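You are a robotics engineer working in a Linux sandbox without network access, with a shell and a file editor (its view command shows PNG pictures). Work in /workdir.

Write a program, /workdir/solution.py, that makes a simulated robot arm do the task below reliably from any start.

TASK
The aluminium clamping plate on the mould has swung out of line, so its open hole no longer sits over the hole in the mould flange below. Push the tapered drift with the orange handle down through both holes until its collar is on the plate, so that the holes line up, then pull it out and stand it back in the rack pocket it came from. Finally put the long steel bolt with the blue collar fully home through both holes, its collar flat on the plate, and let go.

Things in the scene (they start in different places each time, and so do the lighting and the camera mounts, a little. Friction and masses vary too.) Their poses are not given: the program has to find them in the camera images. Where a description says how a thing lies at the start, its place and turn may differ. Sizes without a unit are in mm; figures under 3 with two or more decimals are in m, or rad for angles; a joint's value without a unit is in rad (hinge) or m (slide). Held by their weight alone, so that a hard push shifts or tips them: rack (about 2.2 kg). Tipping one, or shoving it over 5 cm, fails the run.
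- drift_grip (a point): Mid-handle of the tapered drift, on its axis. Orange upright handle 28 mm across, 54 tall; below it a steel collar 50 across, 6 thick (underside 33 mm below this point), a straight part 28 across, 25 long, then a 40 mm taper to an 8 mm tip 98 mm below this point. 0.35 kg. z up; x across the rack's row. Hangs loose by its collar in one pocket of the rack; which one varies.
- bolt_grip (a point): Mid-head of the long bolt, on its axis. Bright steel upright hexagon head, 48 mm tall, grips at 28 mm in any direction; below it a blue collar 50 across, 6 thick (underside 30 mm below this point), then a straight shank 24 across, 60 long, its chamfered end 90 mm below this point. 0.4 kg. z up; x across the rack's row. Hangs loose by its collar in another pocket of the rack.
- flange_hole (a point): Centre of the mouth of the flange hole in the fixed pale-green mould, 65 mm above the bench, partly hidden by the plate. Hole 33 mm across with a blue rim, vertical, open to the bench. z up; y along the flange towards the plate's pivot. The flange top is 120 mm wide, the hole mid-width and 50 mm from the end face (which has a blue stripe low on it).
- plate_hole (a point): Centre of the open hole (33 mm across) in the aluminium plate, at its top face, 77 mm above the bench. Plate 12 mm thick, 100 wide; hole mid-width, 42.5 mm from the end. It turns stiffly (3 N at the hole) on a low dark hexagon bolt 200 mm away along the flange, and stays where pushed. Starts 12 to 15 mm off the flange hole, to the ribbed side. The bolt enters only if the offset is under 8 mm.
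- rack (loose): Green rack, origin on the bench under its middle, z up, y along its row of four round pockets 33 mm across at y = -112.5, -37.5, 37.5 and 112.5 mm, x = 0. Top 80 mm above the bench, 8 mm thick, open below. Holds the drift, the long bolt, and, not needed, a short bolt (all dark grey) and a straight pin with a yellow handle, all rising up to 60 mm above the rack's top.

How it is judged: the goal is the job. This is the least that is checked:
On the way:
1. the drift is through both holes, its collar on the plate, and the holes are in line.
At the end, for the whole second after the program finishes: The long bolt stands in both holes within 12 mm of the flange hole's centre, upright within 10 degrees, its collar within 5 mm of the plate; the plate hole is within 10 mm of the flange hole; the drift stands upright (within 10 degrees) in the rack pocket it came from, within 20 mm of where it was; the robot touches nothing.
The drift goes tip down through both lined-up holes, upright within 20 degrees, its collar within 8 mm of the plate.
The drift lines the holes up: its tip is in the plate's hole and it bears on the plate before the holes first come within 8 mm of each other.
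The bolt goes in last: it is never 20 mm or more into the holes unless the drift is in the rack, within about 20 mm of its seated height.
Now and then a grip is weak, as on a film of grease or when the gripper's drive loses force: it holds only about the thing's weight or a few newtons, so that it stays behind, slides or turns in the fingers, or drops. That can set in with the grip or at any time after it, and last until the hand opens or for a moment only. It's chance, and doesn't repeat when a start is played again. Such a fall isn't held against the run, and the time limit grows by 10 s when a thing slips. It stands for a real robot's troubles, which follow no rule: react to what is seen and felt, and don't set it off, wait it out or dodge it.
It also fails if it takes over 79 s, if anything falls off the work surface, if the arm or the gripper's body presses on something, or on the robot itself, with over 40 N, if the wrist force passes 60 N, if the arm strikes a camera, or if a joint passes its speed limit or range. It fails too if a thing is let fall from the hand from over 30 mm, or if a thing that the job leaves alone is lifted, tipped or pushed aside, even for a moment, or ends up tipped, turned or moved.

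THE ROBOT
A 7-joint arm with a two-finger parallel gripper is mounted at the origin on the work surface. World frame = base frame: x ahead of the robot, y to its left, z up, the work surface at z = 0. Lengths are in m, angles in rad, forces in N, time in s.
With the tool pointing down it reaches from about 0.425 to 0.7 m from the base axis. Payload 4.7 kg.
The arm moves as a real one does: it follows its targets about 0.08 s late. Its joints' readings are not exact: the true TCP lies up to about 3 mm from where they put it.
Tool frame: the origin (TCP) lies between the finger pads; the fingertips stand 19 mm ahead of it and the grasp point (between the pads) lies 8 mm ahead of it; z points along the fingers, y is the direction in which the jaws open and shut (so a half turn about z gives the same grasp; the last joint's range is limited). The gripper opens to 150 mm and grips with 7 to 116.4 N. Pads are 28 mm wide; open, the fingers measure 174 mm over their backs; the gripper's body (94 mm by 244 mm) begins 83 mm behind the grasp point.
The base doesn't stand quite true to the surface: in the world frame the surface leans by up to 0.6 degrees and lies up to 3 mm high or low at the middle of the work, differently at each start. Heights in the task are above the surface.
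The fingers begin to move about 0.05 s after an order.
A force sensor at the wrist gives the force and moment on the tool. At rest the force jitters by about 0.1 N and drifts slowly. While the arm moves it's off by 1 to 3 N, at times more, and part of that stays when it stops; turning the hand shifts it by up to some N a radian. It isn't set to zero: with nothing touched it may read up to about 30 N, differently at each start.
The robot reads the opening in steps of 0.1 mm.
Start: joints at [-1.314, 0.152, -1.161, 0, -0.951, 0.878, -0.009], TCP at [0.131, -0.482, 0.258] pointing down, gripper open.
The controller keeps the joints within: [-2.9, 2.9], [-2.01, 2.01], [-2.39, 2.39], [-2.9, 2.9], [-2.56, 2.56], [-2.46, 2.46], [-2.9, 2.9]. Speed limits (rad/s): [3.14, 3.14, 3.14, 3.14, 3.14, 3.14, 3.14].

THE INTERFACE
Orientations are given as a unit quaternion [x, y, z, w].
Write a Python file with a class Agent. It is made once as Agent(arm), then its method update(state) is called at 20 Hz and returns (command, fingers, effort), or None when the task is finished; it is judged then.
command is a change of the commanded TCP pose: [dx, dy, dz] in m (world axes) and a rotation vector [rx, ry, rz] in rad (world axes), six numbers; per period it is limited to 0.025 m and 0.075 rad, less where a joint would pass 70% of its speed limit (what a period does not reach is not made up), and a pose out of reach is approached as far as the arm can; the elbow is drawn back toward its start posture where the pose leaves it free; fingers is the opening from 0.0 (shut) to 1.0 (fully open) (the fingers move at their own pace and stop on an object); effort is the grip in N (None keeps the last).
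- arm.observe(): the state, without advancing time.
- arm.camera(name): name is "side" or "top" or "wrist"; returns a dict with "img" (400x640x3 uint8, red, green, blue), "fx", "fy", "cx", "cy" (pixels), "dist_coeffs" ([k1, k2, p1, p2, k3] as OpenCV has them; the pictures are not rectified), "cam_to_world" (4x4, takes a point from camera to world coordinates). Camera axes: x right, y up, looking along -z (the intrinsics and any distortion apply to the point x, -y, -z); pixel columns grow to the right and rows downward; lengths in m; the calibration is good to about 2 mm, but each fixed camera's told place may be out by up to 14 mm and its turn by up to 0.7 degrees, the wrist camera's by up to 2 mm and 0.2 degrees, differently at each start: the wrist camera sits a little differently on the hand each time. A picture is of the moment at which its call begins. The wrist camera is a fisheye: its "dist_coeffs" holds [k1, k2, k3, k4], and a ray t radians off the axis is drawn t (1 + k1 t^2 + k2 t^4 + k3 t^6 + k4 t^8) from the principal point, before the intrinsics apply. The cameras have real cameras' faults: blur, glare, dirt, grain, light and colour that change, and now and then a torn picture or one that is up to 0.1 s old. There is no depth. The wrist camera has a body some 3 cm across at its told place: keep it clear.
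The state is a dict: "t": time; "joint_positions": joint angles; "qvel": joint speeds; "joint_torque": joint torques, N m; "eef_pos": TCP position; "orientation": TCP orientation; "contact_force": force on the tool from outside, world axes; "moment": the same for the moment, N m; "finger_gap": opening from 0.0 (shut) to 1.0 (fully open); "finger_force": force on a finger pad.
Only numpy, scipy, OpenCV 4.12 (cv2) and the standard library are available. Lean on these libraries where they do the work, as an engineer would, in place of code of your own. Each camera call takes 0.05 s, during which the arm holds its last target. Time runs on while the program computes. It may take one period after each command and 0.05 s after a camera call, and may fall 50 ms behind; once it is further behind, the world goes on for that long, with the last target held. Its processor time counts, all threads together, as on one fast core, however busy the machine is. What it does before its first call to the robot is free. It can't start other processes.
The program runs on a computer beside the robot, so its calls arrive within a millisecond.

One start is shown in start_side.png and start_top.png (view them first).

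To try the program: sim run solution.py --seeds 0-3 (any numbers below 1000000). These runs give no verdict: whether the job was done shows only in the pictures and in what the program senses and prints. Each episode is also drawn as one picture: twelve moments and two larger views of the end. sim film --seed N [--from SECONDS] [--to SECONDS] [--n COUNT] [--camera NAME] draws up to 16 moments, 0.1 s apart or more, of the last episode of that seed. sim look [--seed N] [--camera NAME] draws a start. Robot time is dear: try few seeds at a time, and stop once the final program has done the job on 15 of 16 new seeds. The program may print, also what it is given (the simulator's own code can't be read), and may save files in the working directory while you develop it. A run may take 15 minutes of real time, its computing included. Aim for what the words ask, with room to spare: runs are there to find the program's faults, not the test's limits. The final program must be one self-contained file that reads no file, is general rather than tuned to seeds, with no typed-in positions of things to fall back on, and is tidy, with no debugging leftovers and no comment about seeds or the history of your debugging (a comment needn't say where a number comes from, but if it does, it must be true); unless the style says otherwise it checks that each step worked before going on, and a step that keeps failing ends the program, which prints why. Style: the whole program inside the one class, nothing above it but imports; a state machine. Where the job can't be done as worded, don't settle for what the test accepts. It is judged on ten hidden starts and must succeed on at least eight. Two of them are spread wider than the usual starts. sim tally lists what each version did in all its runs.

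View /workdir/start_side.png

View /workdir/start_top.png

```bash
cd /workdir; ls -la; sim --help; sim run --help; sim look --help; sim film --help; nproc; python3 -V
```

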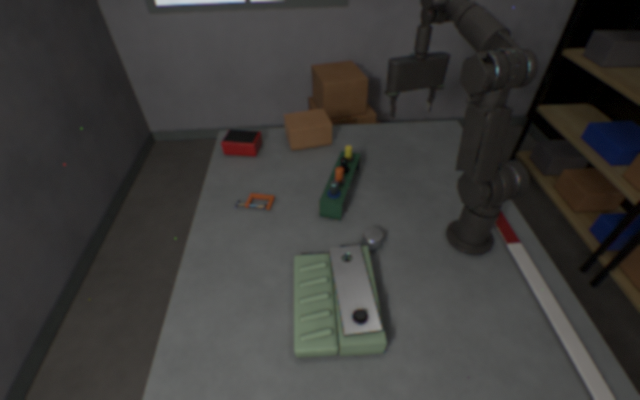

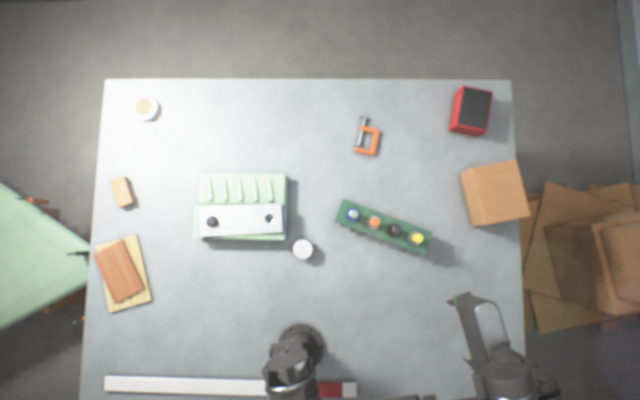

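```text
total 508
drwxr-xr-x  3 agent agent   4096 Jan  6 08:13 .
drwxr-xr-x 23 root  root    4096 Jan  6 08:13 ..
drwxr-xr-x  2 agent agent   4096 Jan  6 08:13 pics
-rw-r--r--  1 agent agent 258343 Jan  1  1970 start_side.png
-rw-r--r--  1 agent agent 245291 Jan  1  1970 start_top.png
usage: sim [-h] {run,look,film,tally} ...

positional arguments:
  {run,look,film,tally}

options:
  -h, --help            show this help message and exit
usage: sim run [-h] [--seeds SEEDS] [--film] program

positional arguments:
  program

options:
  -h, --help     show this help message and exit
  --seeds SEEDS
  --film
usage: sim look [-h] [--seed SEED] [--camera CAMERA]

options:
  -h, --help       show this help message and exit
  --seed SEED
  --camera CAMERA
usage: sim film [-h] [--seed SEED] [--from START] [--to STOP] [--n N]
                [--camera CAMERA]

options:
  -h, --help       show this help message and exit
  --seed SEED
  --from START
  --to STOP
  --n N
  --camera CAMERA
4
Python 3.13.15
```

```bash
cd /workdir; for s in 1 2 3 4 5 6; do sim look --seed $s --camera top; done; sim look --seed 1 --camera wrist; ls pics; python3 -c "import cv2, scipy, numpy; print(cv2.__version__, scipy.__version__, numpy.__version__)"; pip list 2>/dev/null
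```

```text
picture: /workdir/pics/look_1.png
picture: /workdir/pics/look_2.png
picture: /workdir/pics/look_3.png
picture: /workdir/pics/look_4.png
picture: /workdir/pics/look_5.png
picture: /workdir/pics/look_6.png
picture: /workdir/pics/look_7.png
look_1.png
look_2.png
look_3.png
look_4.png
look_5.png
look_6.png
look_7.png
4.12.0 1.16.1 2.3.5
```

```bash
cd /workdir; python3 -c "
import cv2,numpy as np
im=[cv2.imread(f'pics/look_{i}.png') for i in range(1,7)]
print(im[0].shape)
cv2.imwrite('m.png',np.vstack([np.hstack(im[i:i+2]) for i in (0,2,4)]))"
```

View /workdir/m.png

View /workdir/pics/look_7.png

```text
(400, 640, 3)
```

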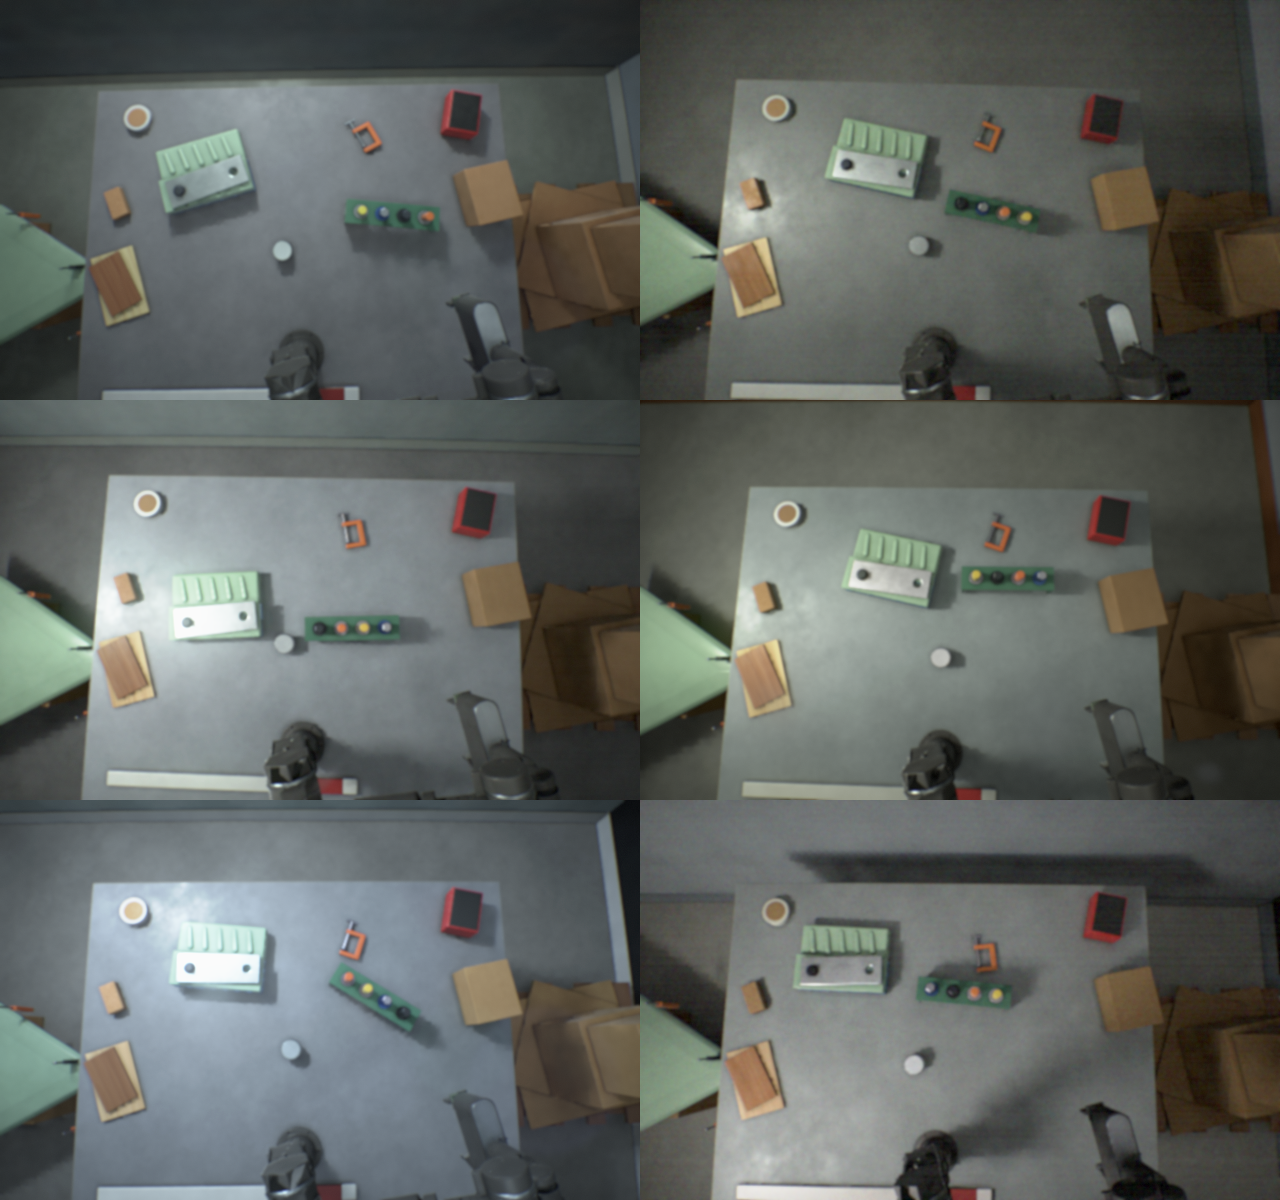

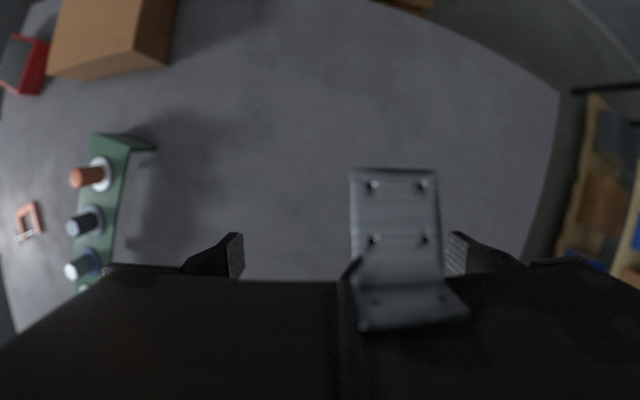

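```bash
cd /workdir; mkdir -p d; cat > p0.py <<'E'
import numpy as np, cv2, pickle
from scipy.spatial.transform import Rotation as R
np.set_printoptions(precision=4,suppress=True,linewidth=150)
class Agent:
    def __init__(s,arm): s.arm=arm
    def update(s,st):
        print(st)
        T=np.eye(4);T[:3,:3]=R.from_quat(st['orientation']).as_matrix();T[:3,3]=st['eef_pos']
        print(T)
        out={}
        for n in ('top','side','wrist'):
            c=s.arm.camera(n);out[n]=c
            print(n,{k:v for k,v in c.items() if k!='img'})
        print(np.linalg.inv(T)@c['cam_to_world'])
        import glob
        pickle.dump(out,open('d/p0_%d.pkl'%len(glob.glob('d/p0_*')),'wb'))
        return None
E
sim run p0.py --seeds 0-1; ls d pics
```

```text
seed 0: ran (1.45 s)
  peaks (forces smoothed over 0.04 s; joint_speed as a share of its limit): {'wrist_N': 0.08, 'joint_speed': 0.0}
  printed:
    {'t': 0.0, 'joint_positions': array([-1.3141,  0.1583, -1.1609,  0.0044, -0.9561,  0.8812, -0.0093]), 'qvel': array([-0.0039, -0.0016, -0.0013, -0.0003,  0.001 ,  0.0061,  0.0007]), 'joint_torque': array([ -0.0979, -28.3049,  34.6141,  -0.9061,   2.8313,  -0.0313,   0.0471]), 'eef_pos': array([ 0.1324, -0.4789,  0.2536]), 'orientation': array([ 0.6066,  0.7949,  0.0063, -0.0046]), 'contact_force': array([  3.1496,   6.0343, -10.1062]), 'moment': array([ 0.1968, -0.2066, -0.0638]), 'finger_force': 0.0, 'finger_gap': 0.999866631101627}
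    [[-0.264   0.9645  0.0003  0.1324]
     [ 0.9644  0.2639  0.0155 -0.4789]
     [ 0.0149  0.0044 -0.9999  0.2536]
     [ 0.      0.      0.      1.    ]]
    top {'fx': 334.8571428571429, 'fy': 334.8571428571429, 'cx': 323.7857142857143, 'cy': 199.5, 'dist_coeffs': array([-0.0212,  0.    ,  0.    ,  0.    ,  0.    ]), 'cam_to_world': array([[-0.013 ,  0.9928, -0.1192,  0.4046],
           [-0.9999, -0.0134, -0.0026, -0.1016],
           [-0.0042,  0.1192,  0.9929,  1.2307],
           [ 0.    ,  0.    ,  0.    ,  1.    ]])}
    side {'fx': 334.8571428571429, 'fy': 334.8571428571429, 'cx': 323.5, 'cy': 208.64285714285714, 'dist_coeffs': array([-0.0303,  0.    ,  0.    ,  0.    ,  0.    ]), 'cam_to_world': array([[-0.9997,  0.0215,  0.0086,  0.5459],
           [-0.0088, -0.6943,  0.7197,  0.7261],
           [ 0.0214,  0.7194,  0.6943,  0.8788],
           [ 0.    ,  0.    ,  0.    ,  1.    ]])}
    wrist {'fx': 299.52, 'fy': 299.62399999999997, 'cx': 315.264, 'cy': 216.32, 'dist_coeffs': array([-0.0226,  0.0016, -0.002 , -0.    ]), 'cam_to_world': array([[-0.9645,  0.2582,  0.0559,  0.1733],
           [-0.2642, -0.9394, -0.2186, -0.5395],
           [-0.0039, -0.2256,  0.9742,  0.4353],
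           [ 0.    ,  0.    ,  0.    ,  1.    ]])}
    [[-0.0002 -0.9775 -0.2111 -0.0665]
     [-1.      0.0001  0.0006  0.0242]
     [-0.0005  0.2111 -0.9775 -0.1825]
     [ 0.      0.      0.      1.    ]]
seed 1: ran (1.45 s)
  peaks (forces smoothed over 0.04 s; joint_speed as a share of its limit): {'wrist_N': 0.08, 'joint_speed': 0.0}
  printed:
    {'t': 0.0, 'joint_positions': array([-1.3197,  0.1583, -1.1609,  0.0045, -0.9562,  0.8793, -0.0093]), 'qvel': array([-0.0029, -0.0002,  0.0055,  0.0028,  0.0024,  0.0041,  0.0014]), 'joint_torque': array([  0.2083, -28.4288,  34.6403,  -0.8021,   2.8517,   0.1613,   0.0461]), 'eef_pos': array([ 0.1299, -0.4802,  0.2536]), 'orientation': array([ 0.6088,  0.7933,  0.0058, -0.0039]), 'contact_force': array([ 0.8933, -5.7664, -2.6064]), 'moment': array([-0.0684, -0.0107, -0.0155]), 'finger_force': 0.0, 'finger_gap': 0.999866631101627}
    [[-0.2586  0.966   0.0009  0.1299]
     [ 0.9659  0.2586  0.0138 -0.4802]
     [ 0.0131  0.0044 -0.9999  0.2536]
     [ 0.      0.      0.      1.    ]]
    top {'fx': 334.8571428571429, 'fy': 334.8571428571429, 'cx': 323.7857142857143, 'cy': 199.5, 'dist_coeffs': array([-0.0212,  0.    ,  0.    ,  0.    ,  0.    ]), 'cam_to_world': array([[-0.0198,  0.9925, -0.121 ,  0.3873],
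           [-0.9998, -0.0206, -0.0054, -0.0805],
           [-0.0079,  0.1209,  0.9926,  1.2439],
           [ 0.    ,  0.    ,  0.    ,  1.    ]])}
    side {'fx': 334.8571428571429, 'fy': 334.8571428571429, 'cx': 323.5, 'cy': 208.64285714285714, 'dist_coeffs': array([-0.0303,  0.    ,  0.    ,  0.    ,  0.    ]), 'cam_to_world': array([[-0.9996, -0.0229,  0.0175,  0.5529],
           [ 0.0284, -0.6913,  0.722 ,  0.745 ],
           [-0.0044,  0.7222,  0.6917,  0.8862],
           [ 0.    ,  0.    ,  0.    ,  1.    ]])}
    wrist {'fx': 299.52, 'fy': 299.62399999999997, 'cx': 315.264, 'cy': 216.32, 'dist_coeffs': array([-0.0226,  0.0016, -0.002 , -0.    ]), 'cam_to_world': array([[-0.9659,  0.2531,  0.0543,  0.1703],
           [-0.2588, -0.9412, -0.2173, -0.5407],
           [-0.0039, -0.2239,  0.9746,  0.4353],
           [ 0.    ,  0.    ,  0.    ,  1.    ]])}
    [[-0.0002 -0.9775 -0.2111 -0.0665]
     [-1.      0.0001  0.0006  0.0242]
     [-0.0005  0.2111 -0.9775 -0.1825]
     [ 0.      0.      0.      1.    ]]
2 run
d:
p0_0.pkl
p0_1.pkl

pics:
look_1.png
look_2.png
look_3.png
look_4.png
look_5.png
look_6.png
look_7.png
```

```bash
cd /workdir; for s in 7 8 9 10 11 12 13 14 15 16 17 18 19 20 21 22 23 24; do sim look --seed $s --camera top >/dev/null; done; ls pics | wc -l
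cat > v.py <<'E'
import numpy as np, cv2
def project(c,P):
    T=c['cam_to_world'];q=(P-T[:3,3])@T[:3,:3]
    x,y,z=q[...,0],-q[...,1],-q[...,2]
    d=c['dist_coeffs']
    if len(d)==4:
        r=np.hypot(x,y)+1e-12;t=np.arctan2(r,z);t2=t*t
        s=t*(1+t2*(d[0]+t2*(d[1]+t2*(d[2]+t2*d[3]))))/r
    else:
        r2=(x*x+y*y)/z**2;s=(1+d[0]*r2)/z
    return np.stack([c['fx']*x*s+c['cx'],c['fy']*y*s+c['cy']],-1)
def ortho(c,x0,y0,hx,hy,z,res):
    xs=x0+hx-np.arange(int(2*hx/res)+1)*res;ys=y0+hy-np.arange(int(2*hy/res)+1)*res
    X,Y=np.meshgrid(xs,ys,indexing='ij')
    uv=project(c,np.stack([X,Y,X*0+z],-1)).astype(np.float32)
    return cv2.remap(c['img'],uv,None,cv2.INTER_CUBIC)
def grid(ims,n):
    ims=list(ims)
    while len(ims)%n: ims.append(ims[0]*0)
    return np.vstack([np.hstack(ims[i:i+n]) for i in range(0,len(ims),n)])
E
python3 -c "
from v import *
import pickle
c=pickle.load(open('d/p0_0.pkl','rb'))['top']
o=[]
for i in list(range(1,7))+list(range(8,26)):
    c['img']=cv2.imread(f'pics/look_{i}.png');o.append(ortho(c,.55,0,.3,.55,.075,.0025))
cv2.imwrite('m.png',grid(o,4))"
```

View /workdir/m.png

```text
25
```

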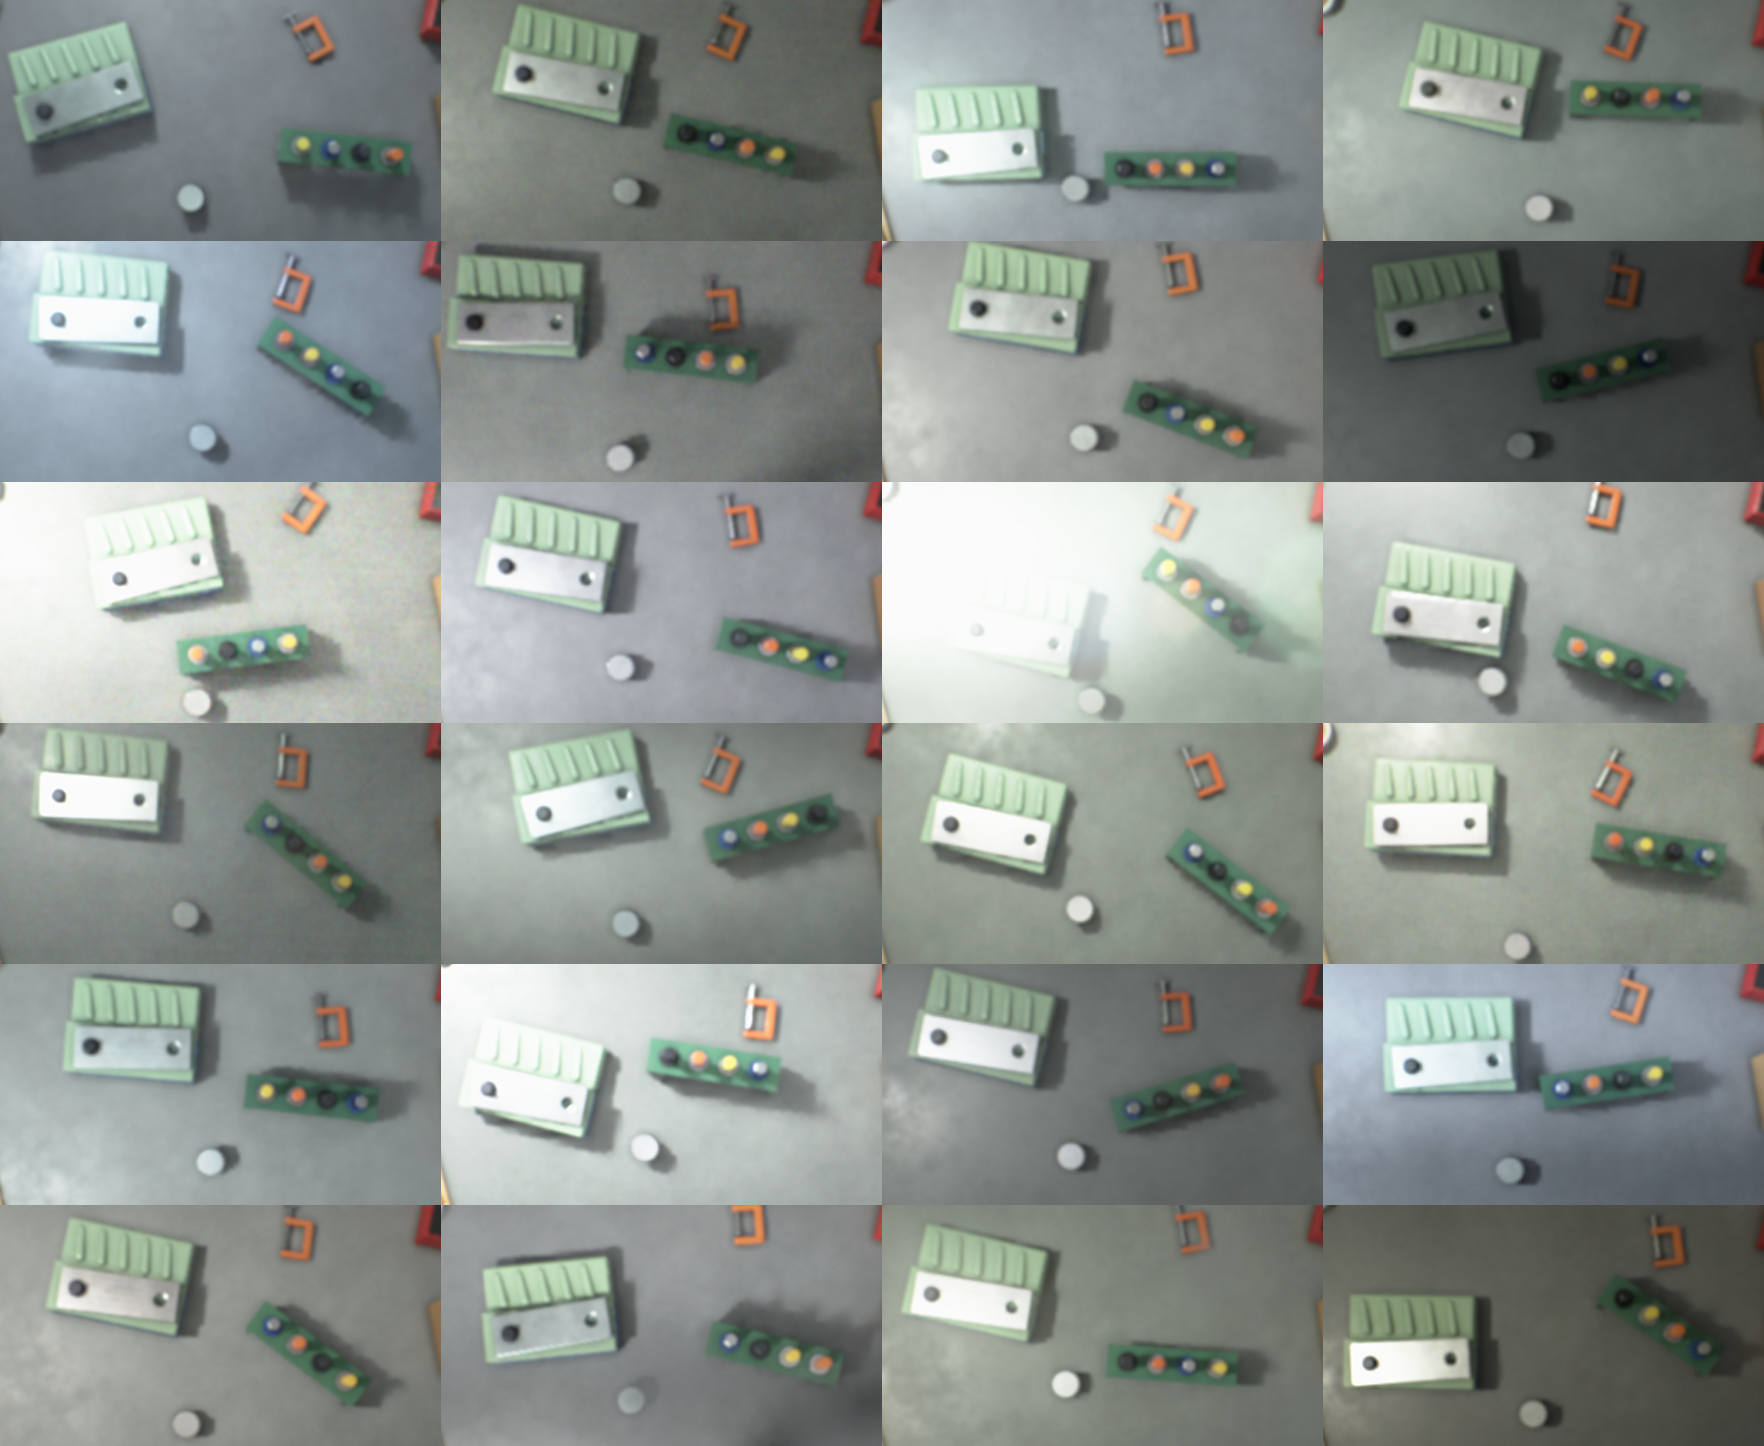

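```bash
cd /workdir; cat >> v.py <<'E'
def chroma(im):
    f=im.astype(np.float32)+8
    l=np.log(f)
    g=l[...,1]-np.maximum(l[...,0],l[...,2])
    return g
E
python3 -c "
from v import *
import pickle
c=pickle.load(open('d/p0_0.pkl','rb'))['top']
o=[]
for i in list(range(1,7))+list(range(8,26)):
    c['img']=cv2.imread(f'pics/look_{i}.png');a=ortho(c,.55,0,.35,.6,.075,.003)
    l=np.log(cv2.GaussianBlur(a,(0,0),1).astype(np.float32)+8);l-=np.median(l.reshape(-1,3),0)
    g=l[...,1]-np.maximum(l[...,0],l[...,2])
    o.append(np.clip(g*600+60,0,255).astype(np.uint8))
cv2.imwrite('m.png',grid(o,4))
a=cv2.imread('pics/look_16.png');c['img']=a
cv2.imwrite('m2.png',ortho(c,.55,0,.3,.55,.075,.001))
"
```

View /workdir/m.png

View /workdir/m2.png

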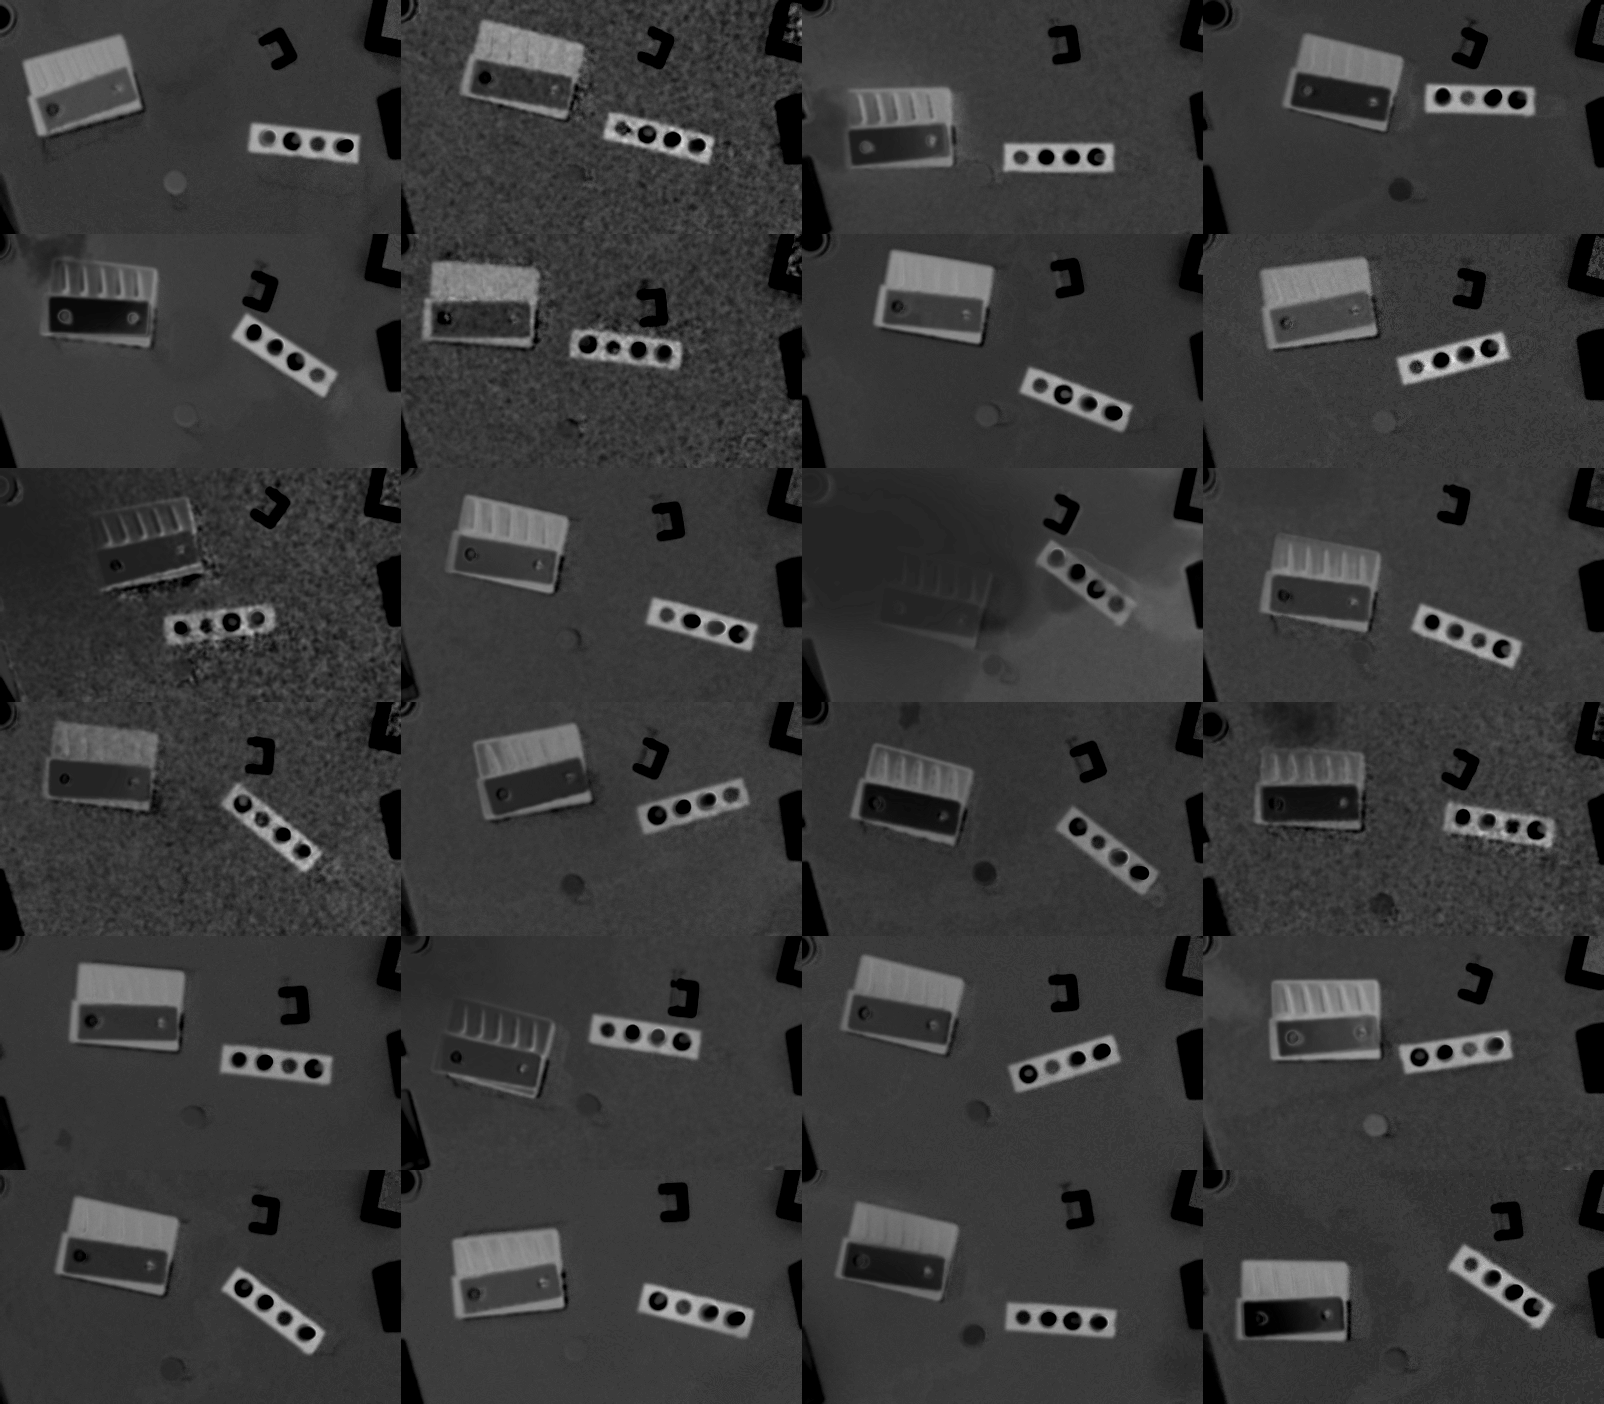

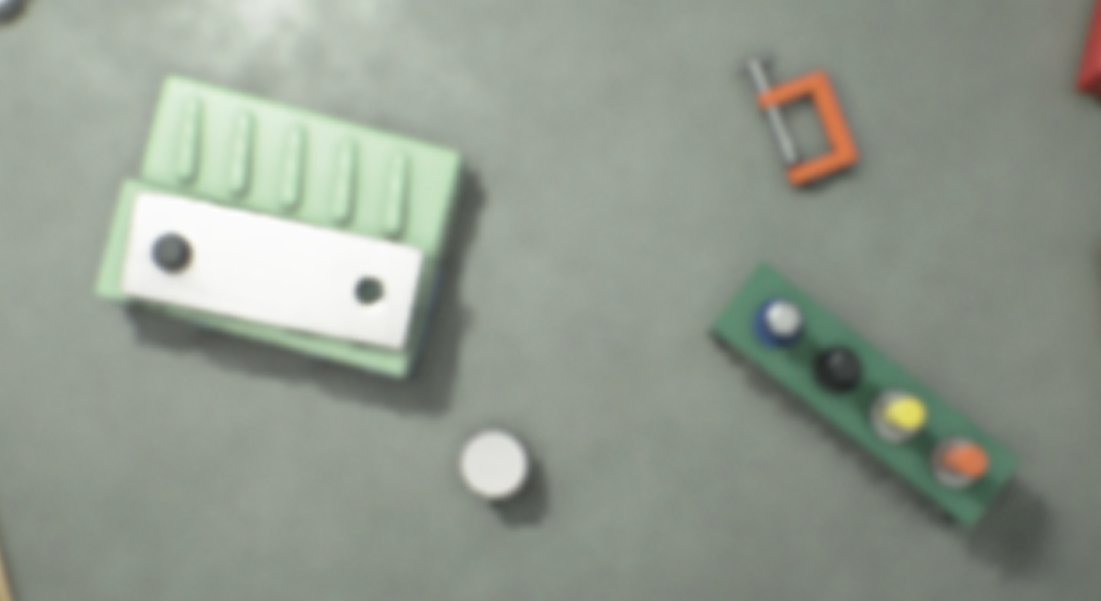

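```bash
cd /workdir; cat >> v.py <<'E'
def green(a):
    l=np.log(cv2.GaussianBlur(a,(0,0),1).astype(np.float32)+8);l-=np.median(l.reshape(-1,3),0)
    return np.clip(l[...,1]-np.maximum(l[...,0],l[...,2]),-.03,.2)
def rack_t(x,y):
    m=(abs(x)<.04)&(abs(y)<.1625)
    for p in (-.1125,-.0375,.0375,.1125): m&=np.hypot(x,y-p)>.025
    return m
def mould_t(x,y):
    m=((abs(x)<.06)&(y>-.05)&(y<.265))|((x>.06)&(x<.17)&(y>-.05)&(y<.25))
    return m&~((abs(x-.0135*(.2-y)/.2)<.05)&(y>-.0425)&(y<.24))
def match(c,f,mid,half,angles):
    res=.006;x0,y0,hx,hy=.55,0,.51,.72
    g=green(ortho(c,x0,y0,hx,hy,.075,res))
    n=int(half/res);k=(n-np.arange(2*n+1))*res;X,Y=np.meshgrid(k,k,indexing='ij')
    best=(-1,)
    for a in angles:
        co,si=np.cos(a),np.sin(a)
        t=cv2.GaussianBlur(f(co*X+si*Y+mid[0],-si*X+co*Y+mid[1]).astype(np.float32),(0,0),1)
        s=cv2.matchTemplate(g,t,cv2.TM_CCOEFF_NORMED);_,m,_,(j,i)=cv2.minMaxLoc(s)
        if m>best[0]: best=(m,x0+hx-(i+n)*res-(co*mid[0]-si*mid[1]),y0+hy-(j+n)*res-(si*mid[0]+co*mid[1]),a)
    return np.array(best)
E
python3 -c "
from v import *
import pickle,time
np.set_printoptions(precision=3,suppress=True)
c=pickle.load(open('d/p0_0.pkl','rb'))['top']
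for i in list(range(1,7))+list(range(8,26)):
    c['img']=cv2.imread(f'pics/look_{i}.png');t=time.process_time()
    print(i,match(c,rack_t,(0,0),.18,np.radians(np.arange(-90,90,5))),match(c,mould_t,(.055,.105),.2,np.radians(np.arange(-60,61,5))),time.process_time()-t)
"
cat v.py > p1.py; cat >> p1.py <<'E'
import pickle,glob
from scipy.spatial.transform import Rotation as R
np.set_printoptions(precision=4,suppress=True,linewidth=150)
class Agent:
    def __init__(s,arm): s.arm=arm;s.g=s.run();s.rec=[];s.log=[];s.f=.4
    def update(s,st):
        s.st=st;s.log.append(st)
        try: return next(s.g)
        except StopIteration:
            pickle.dump((s.rec,s.log),open('d/p1_%d.pkl'%len(glob.glob('d/p1_*')),'wb'));return None
    def rot(s,a): return R.from_euler('z',a)*R.from_matrix([[0,1,0],[1,0,0],[0,0,-1]])
    def move(s,p,a,v=.3):
        p=np.array(p);p0=s.p.copy();r0=s.r;d=(s.rot(a)*r0.inv()).as_rotvec()
        n=int(max(np.linalg.norm(p-p0)/v*1.5,np.linalg.norm(d)/1*1.5,.4)/.05)+1
        u=np.linspace(0,1,n+1);u=np.diff(3*u*u-2*u**3)
        for k in u: yield np.r_[(p-p0)*k,d*k],s.f,40
        s.p=p;s.r=s.rot(a)
        for k in range(6): yield np.zeros(6),s.f,40
        print(round(s.st['t'],2),p,s.st['eef_pos']-p,(R.from_quat(s.st['orientation'])*s.r.inv()).as_rotvec(),s.st['joint_positions'],s.st['contact_force'])
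    def snap(s,tag):
        for i in range(2): s.rec.append((tag,s.arm.camera('wrist'),s.arm.observe()))
    def run(s):
        s.p=s.st['eef_pos'].copy();s.r=R.from_quat(s.st['orientation'])
        c=s.arm.camera('top');s.rec.append(('top',c,s.st));s.rec.append(('side',s.arm.camera('side'),s.st))
        rk=match(c,rack_t,(0,0),.18,np.radians(np.arange(-90,90,5)));m=match(c,mould_t,(.055,.105),.2,np.radians(np.arange(-60,61,5)))
        print(rk,m);s.rec.append(('est',rk,m))
        def at(o,y,z,x=0): return [o[1]-np.sin(o[3])*y+x,o[2]+np.cos(o[3])*y,z]
        yield from s.move(at(rk,.07,.28),rk[3]);s.snap('rack_hi')
        yield from s.move(at(rk,.0375+.066,.19),rk[3]);s.snap('rack_lo')
        yield from s.move(at(m,.12,.25),m[3]);s.snap('mould_hi')
        yield from s.move(at(m,.09,.15,-.024),m[3]);s.snap('mould_lo')
        yield from s.move(at(m,.02,.13,-.024),m[3]);s.snap('mould_lo2')
E
sim run p1.py --seeds 1;sim run p1.py --seeds 11;sim run p1.py --seeds 8
```

```text
1 [ 0.934  0.472 -0.312 -0.087] [0.966 0.62  0.244 0.262] 0.15903477299999996
2 [ 0.92   0.49  -0.174 -0.262] [ 0.948  0.614  0.153 -0.262] 0.03977262100000001
3 [ 0.943  0.43  -0.168  0.   ] [0.823 0.465 0.195 0.   ] 0.038114988000000016
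4 [ 0.898  0.604 -0.228  0.   ] [ 0.952  0.578  0.093 -0.262] 0.03817796799999995
5 [ 0.92   0.538 -0.252 -0.611] [ 0.729  0.634  0.2   -0.175] 0.03848719900000008
6 [ 0.892  0.556 -0.072 -0.087] [ 0.931  0.63   0.266 -0.087] 0.0380018419999999
8 [ 0.907  0.406 -0.222 -0.349] [ 0.967  0.646  0.11  -0.175] 0.03933601199999992
9 [ 0.919  0.532 -0.15   0.262] [0.925 0.648 0.149 0.087] 0.03812655899999995
10 [ 0.801  0.436 -0.054  0.087] [ 0.546  0.324 -0.157  0.087] 0.037773039000000064
11 [ 0.923  0.43  -0.306 -0.262] [ 0.942  0.596  0.195 -0.262] 0.03791369099999997
12 [ 0.678  0.556 -0.252 -0.611] [ 0.427  0.26  -0.517 -0.873] 0.03830136800000006
13 [ 0.936  0.394 -0.192 -0.349] [ 0.909  0.484  0.158 -0.175] 0.03807111799999996
14 [ 0.899  0.526 -0.216 -0.698] [ 0.89   0.64   0.206 -0.175] 0.03853847499999996
15 [ 0.873  0.592 -0.276  0.262] [0.893 0.658 0.097 0.175] 0.03888257900000003
16 [ 0.854  0.454 -0.318 -0.611] [ 0.848  0.548  0.189 -0.262] 0.03836738799999995
17 [ 0.883  0.532 -0.288 -0.175] [ 0.83   0.582  0.182 -0.087] 0.03786777100000016
18 [ 0.887  0.52  -0.228 -0.087] [ 0.94   0.624  0.122 -0.087] 0.03862264800000004
19 [ 0.923  0.598 -0.132 -0.175] [ 0.647  0.478 -0.16  -0.175] 0.038168932000000044
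20 [ 0.89   0.52  -0.186  0.262] [ 0.936  0.62   0.219 -0.262] 0.037819928
21 [ 0.92   0.556 -0.162  0.175] [0.927 0.597 0.129 0.   ] 0.038213118000000046
22 [ 0.92   0.478 -0.222 -0.611] [ 0.933  0.596  0.165 -0.262] 0.03800382099999999
23 [ 0.858  0.478 -0.282 -0.262] [0.953 0.546 0.179 0.087] 0.03820520100000002
24 [ 0.916  0.454 -0.174 -0.087] [ 0.876  0.584  0.231 -0.262] 0.03893146499999989
25 [ 0.894  0.556 -0.294 -0.611] [ 0.901  0.45   0.236 -0.087] 0.03818874100000014
seed 1: ran (10.0 s)
  peaks (forces smoothed over 0.04 s; joint_speed as a share of its limit): {'wrist_N': 8.34, 'joint_speed': 0.35}
  printed:
    [ 0.9342  0.472  -0.312  -0.0873] [0.9664 0.6201 0.2443 0.2618]
    2.55 [ 0.4781 -0.2423  0.28  ] [ 0.0019 -0.0006  0.004 ] [-0.0124  0.0057  0.0055] [-0.4659  0.2658 -0.9771 -0.0143 -0.9155  0.9826  1.1821] [ 0.5595 -5.4545 -2.8381]
    3.45 [ 0.481  -0.2089  0.19  ] [-0.0003 -0.0079  0.0048] [-0.0141  0.0062 -0.0055] [-0.4197  0.224  -1.2277 -0.0155 -0.8974  0.7924  1.2421] [ 0.4442 -5.659  -2.3056]
    6.8 [0.589  0.3603 0.25  ] [0.0002 0.0002 0.0041] [-0.0133 -0.0003  0.0082] [ 0.5494  0.7665 -0.4196 -0.0125 -0.647   1.3151  1.8455] [ 0.6733 -5.5196 -3.3557]
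    7.75 [0.5728 0.3313 0.15  ] [ 0.0042 -0.0031  0.0045] [-0.012  -0.0018  0.0002] [ 0.5173  0.6259 -0.8278 -0.0114 -0.7076  0.9847  1.8247] [ 1.0798 -5.9112 -2.1624]
    8.6 [0.5909 0.2637 0.13  ] [-0.0004  0.0013  0.0038] [-0.0122  0.0021  0.0088] [ 0.4213  0.5818 -0.9311 -0.0103 -0.7272  0.9083  1.7209] [-1.2844 -0.908  -2.6898]
seed 1 drawn, picture: /workdir/pics/film_3_1.png
1 run
seed 11: ran (9.65 s)
  peaks (forces smoothed over 0.04 s; joint_speed as a share of its limit): {'wrist_N': 8.2, 'joint_speed': 0.34}
  printed:
    [ 0.6982  0.556  -0.252  -0.6109] [ 0.4337  0.2662 -0.5234 -0.8727]
    3.15 [ 0.5962 -0.1947  0.28  ] [-0.001  -0.0035  0.0088] [-0.0134  0.0159 -0.0017] [-0.3167  0.5586 -0.6158 -0.0193 -0.7785  1.1996  1.8591] [-4.7156  2.6189 -1.2357]
    4.05 [ 0.6154 -0.1672  0.19  ] [-0.0021 -0.0113  0.0093] [-0.0154  0.0151 -0.0114] [-0.2779  0.5561 -0.818  -0.0193 -0.7648  1.0132  1.9113] [-4.6798  2.7274 -1.0289]
    6.4 [ 0.3581 -0.4462  0.25  ] [-0.0019 -0.0051  0.0089] [-0.0087  0.0183 -0.0035] [-0.8957  0.3681 -0.9182 -0.0206 -0.8605  0.9995  1.5455] [-4.8089  2.449  -1.1561]
    7.4 [ 0.3112 -0.4655  0.15  ] [ 0.0011 -0.0049  0.0098] [-0.0111  0.0178  0.0017] [-0.9771  0.3336 -1.1833 -0.021  -0.8392  0.7863  1.4636] [-4.2348  3.0891 -1.2366]
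    8.25 [ 0.2575 -0.5105  0.13  ] [-0.0008 -0.0034  0.0088] [-0.0089  0.0197 -0.0001] [-1.0995  0.3685 -1.1892 -0.0216 -0.8198  0.765   1.3438] [-6.5003  1.6362 -1.2639]
seed 11 drawn, picture: /workdir/pics/film_4_11.png
1 run
seed 8: ran (9.35 s)
  peaks (forces smoothed over 0.04 s; joint_speed as a share of its limit): {'wrist_N': 8.34, 'joint_speed': 0.33}
  printed:
    [ 0.9201  0.538  -0.186   0.2618] [0.9506 0.6521 0.109  0.1745]
    3.1 [ 0.5199 -0.1184  0.28  ] [ 0.0013 -0.0041  0.0091] [-0.0209 -0.0011  0.0028] [-0.2229  0.2551 -0.978  -0.0213 -0.919   0.9838  1.0764] [ 0.048  -0.3786  7.6876]
    4.0 [ 0.5112 -0.086   0.19  ] [ 0.0007 -0.0081  0.01  ] [-0.0212  0.0013 -0.0037] [-0.1731  0.2019 -1.2406 -0.0213 -0.9054  0.7913  1.137 ] [-0.0535 -0.051   7.8543]
    6.15 [0.6312 0.2272 0.25  ] [ 0.0007 -0.0013  0.0092] [-0.0205 -0.0014  0.0069] [ 0.3489  0.6907 -0.5086 -0.0213 -0.7037  1.2442  1.7305] [ 0.2689 -0.4446  7.5419]
    7.1 [0.6124 0.1977 0.15  ] [ 0.0038 -0.0092  0.0098] [-0.0208  0.0006 -0.006 ] [ 0.3025  0.5694 -0.8891 -0.0197 -0.7445  0.9455  1.7025] [0.0984 0.1025 7.8022]
    7.95 [0.6246 0.1287 0.13  ] [ 0.0006 -0.0019  0.0086] [-0.0184  0.0021  0.0061] [ 0.2046  0.5534 -0.956  -0.0176 -0.7498  0.8881  1.5936] [-0.3083 -0.9812  7.801 ]
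seed 8 drawn, picture: /workdir/pics/film_5_8.png
1 run
```

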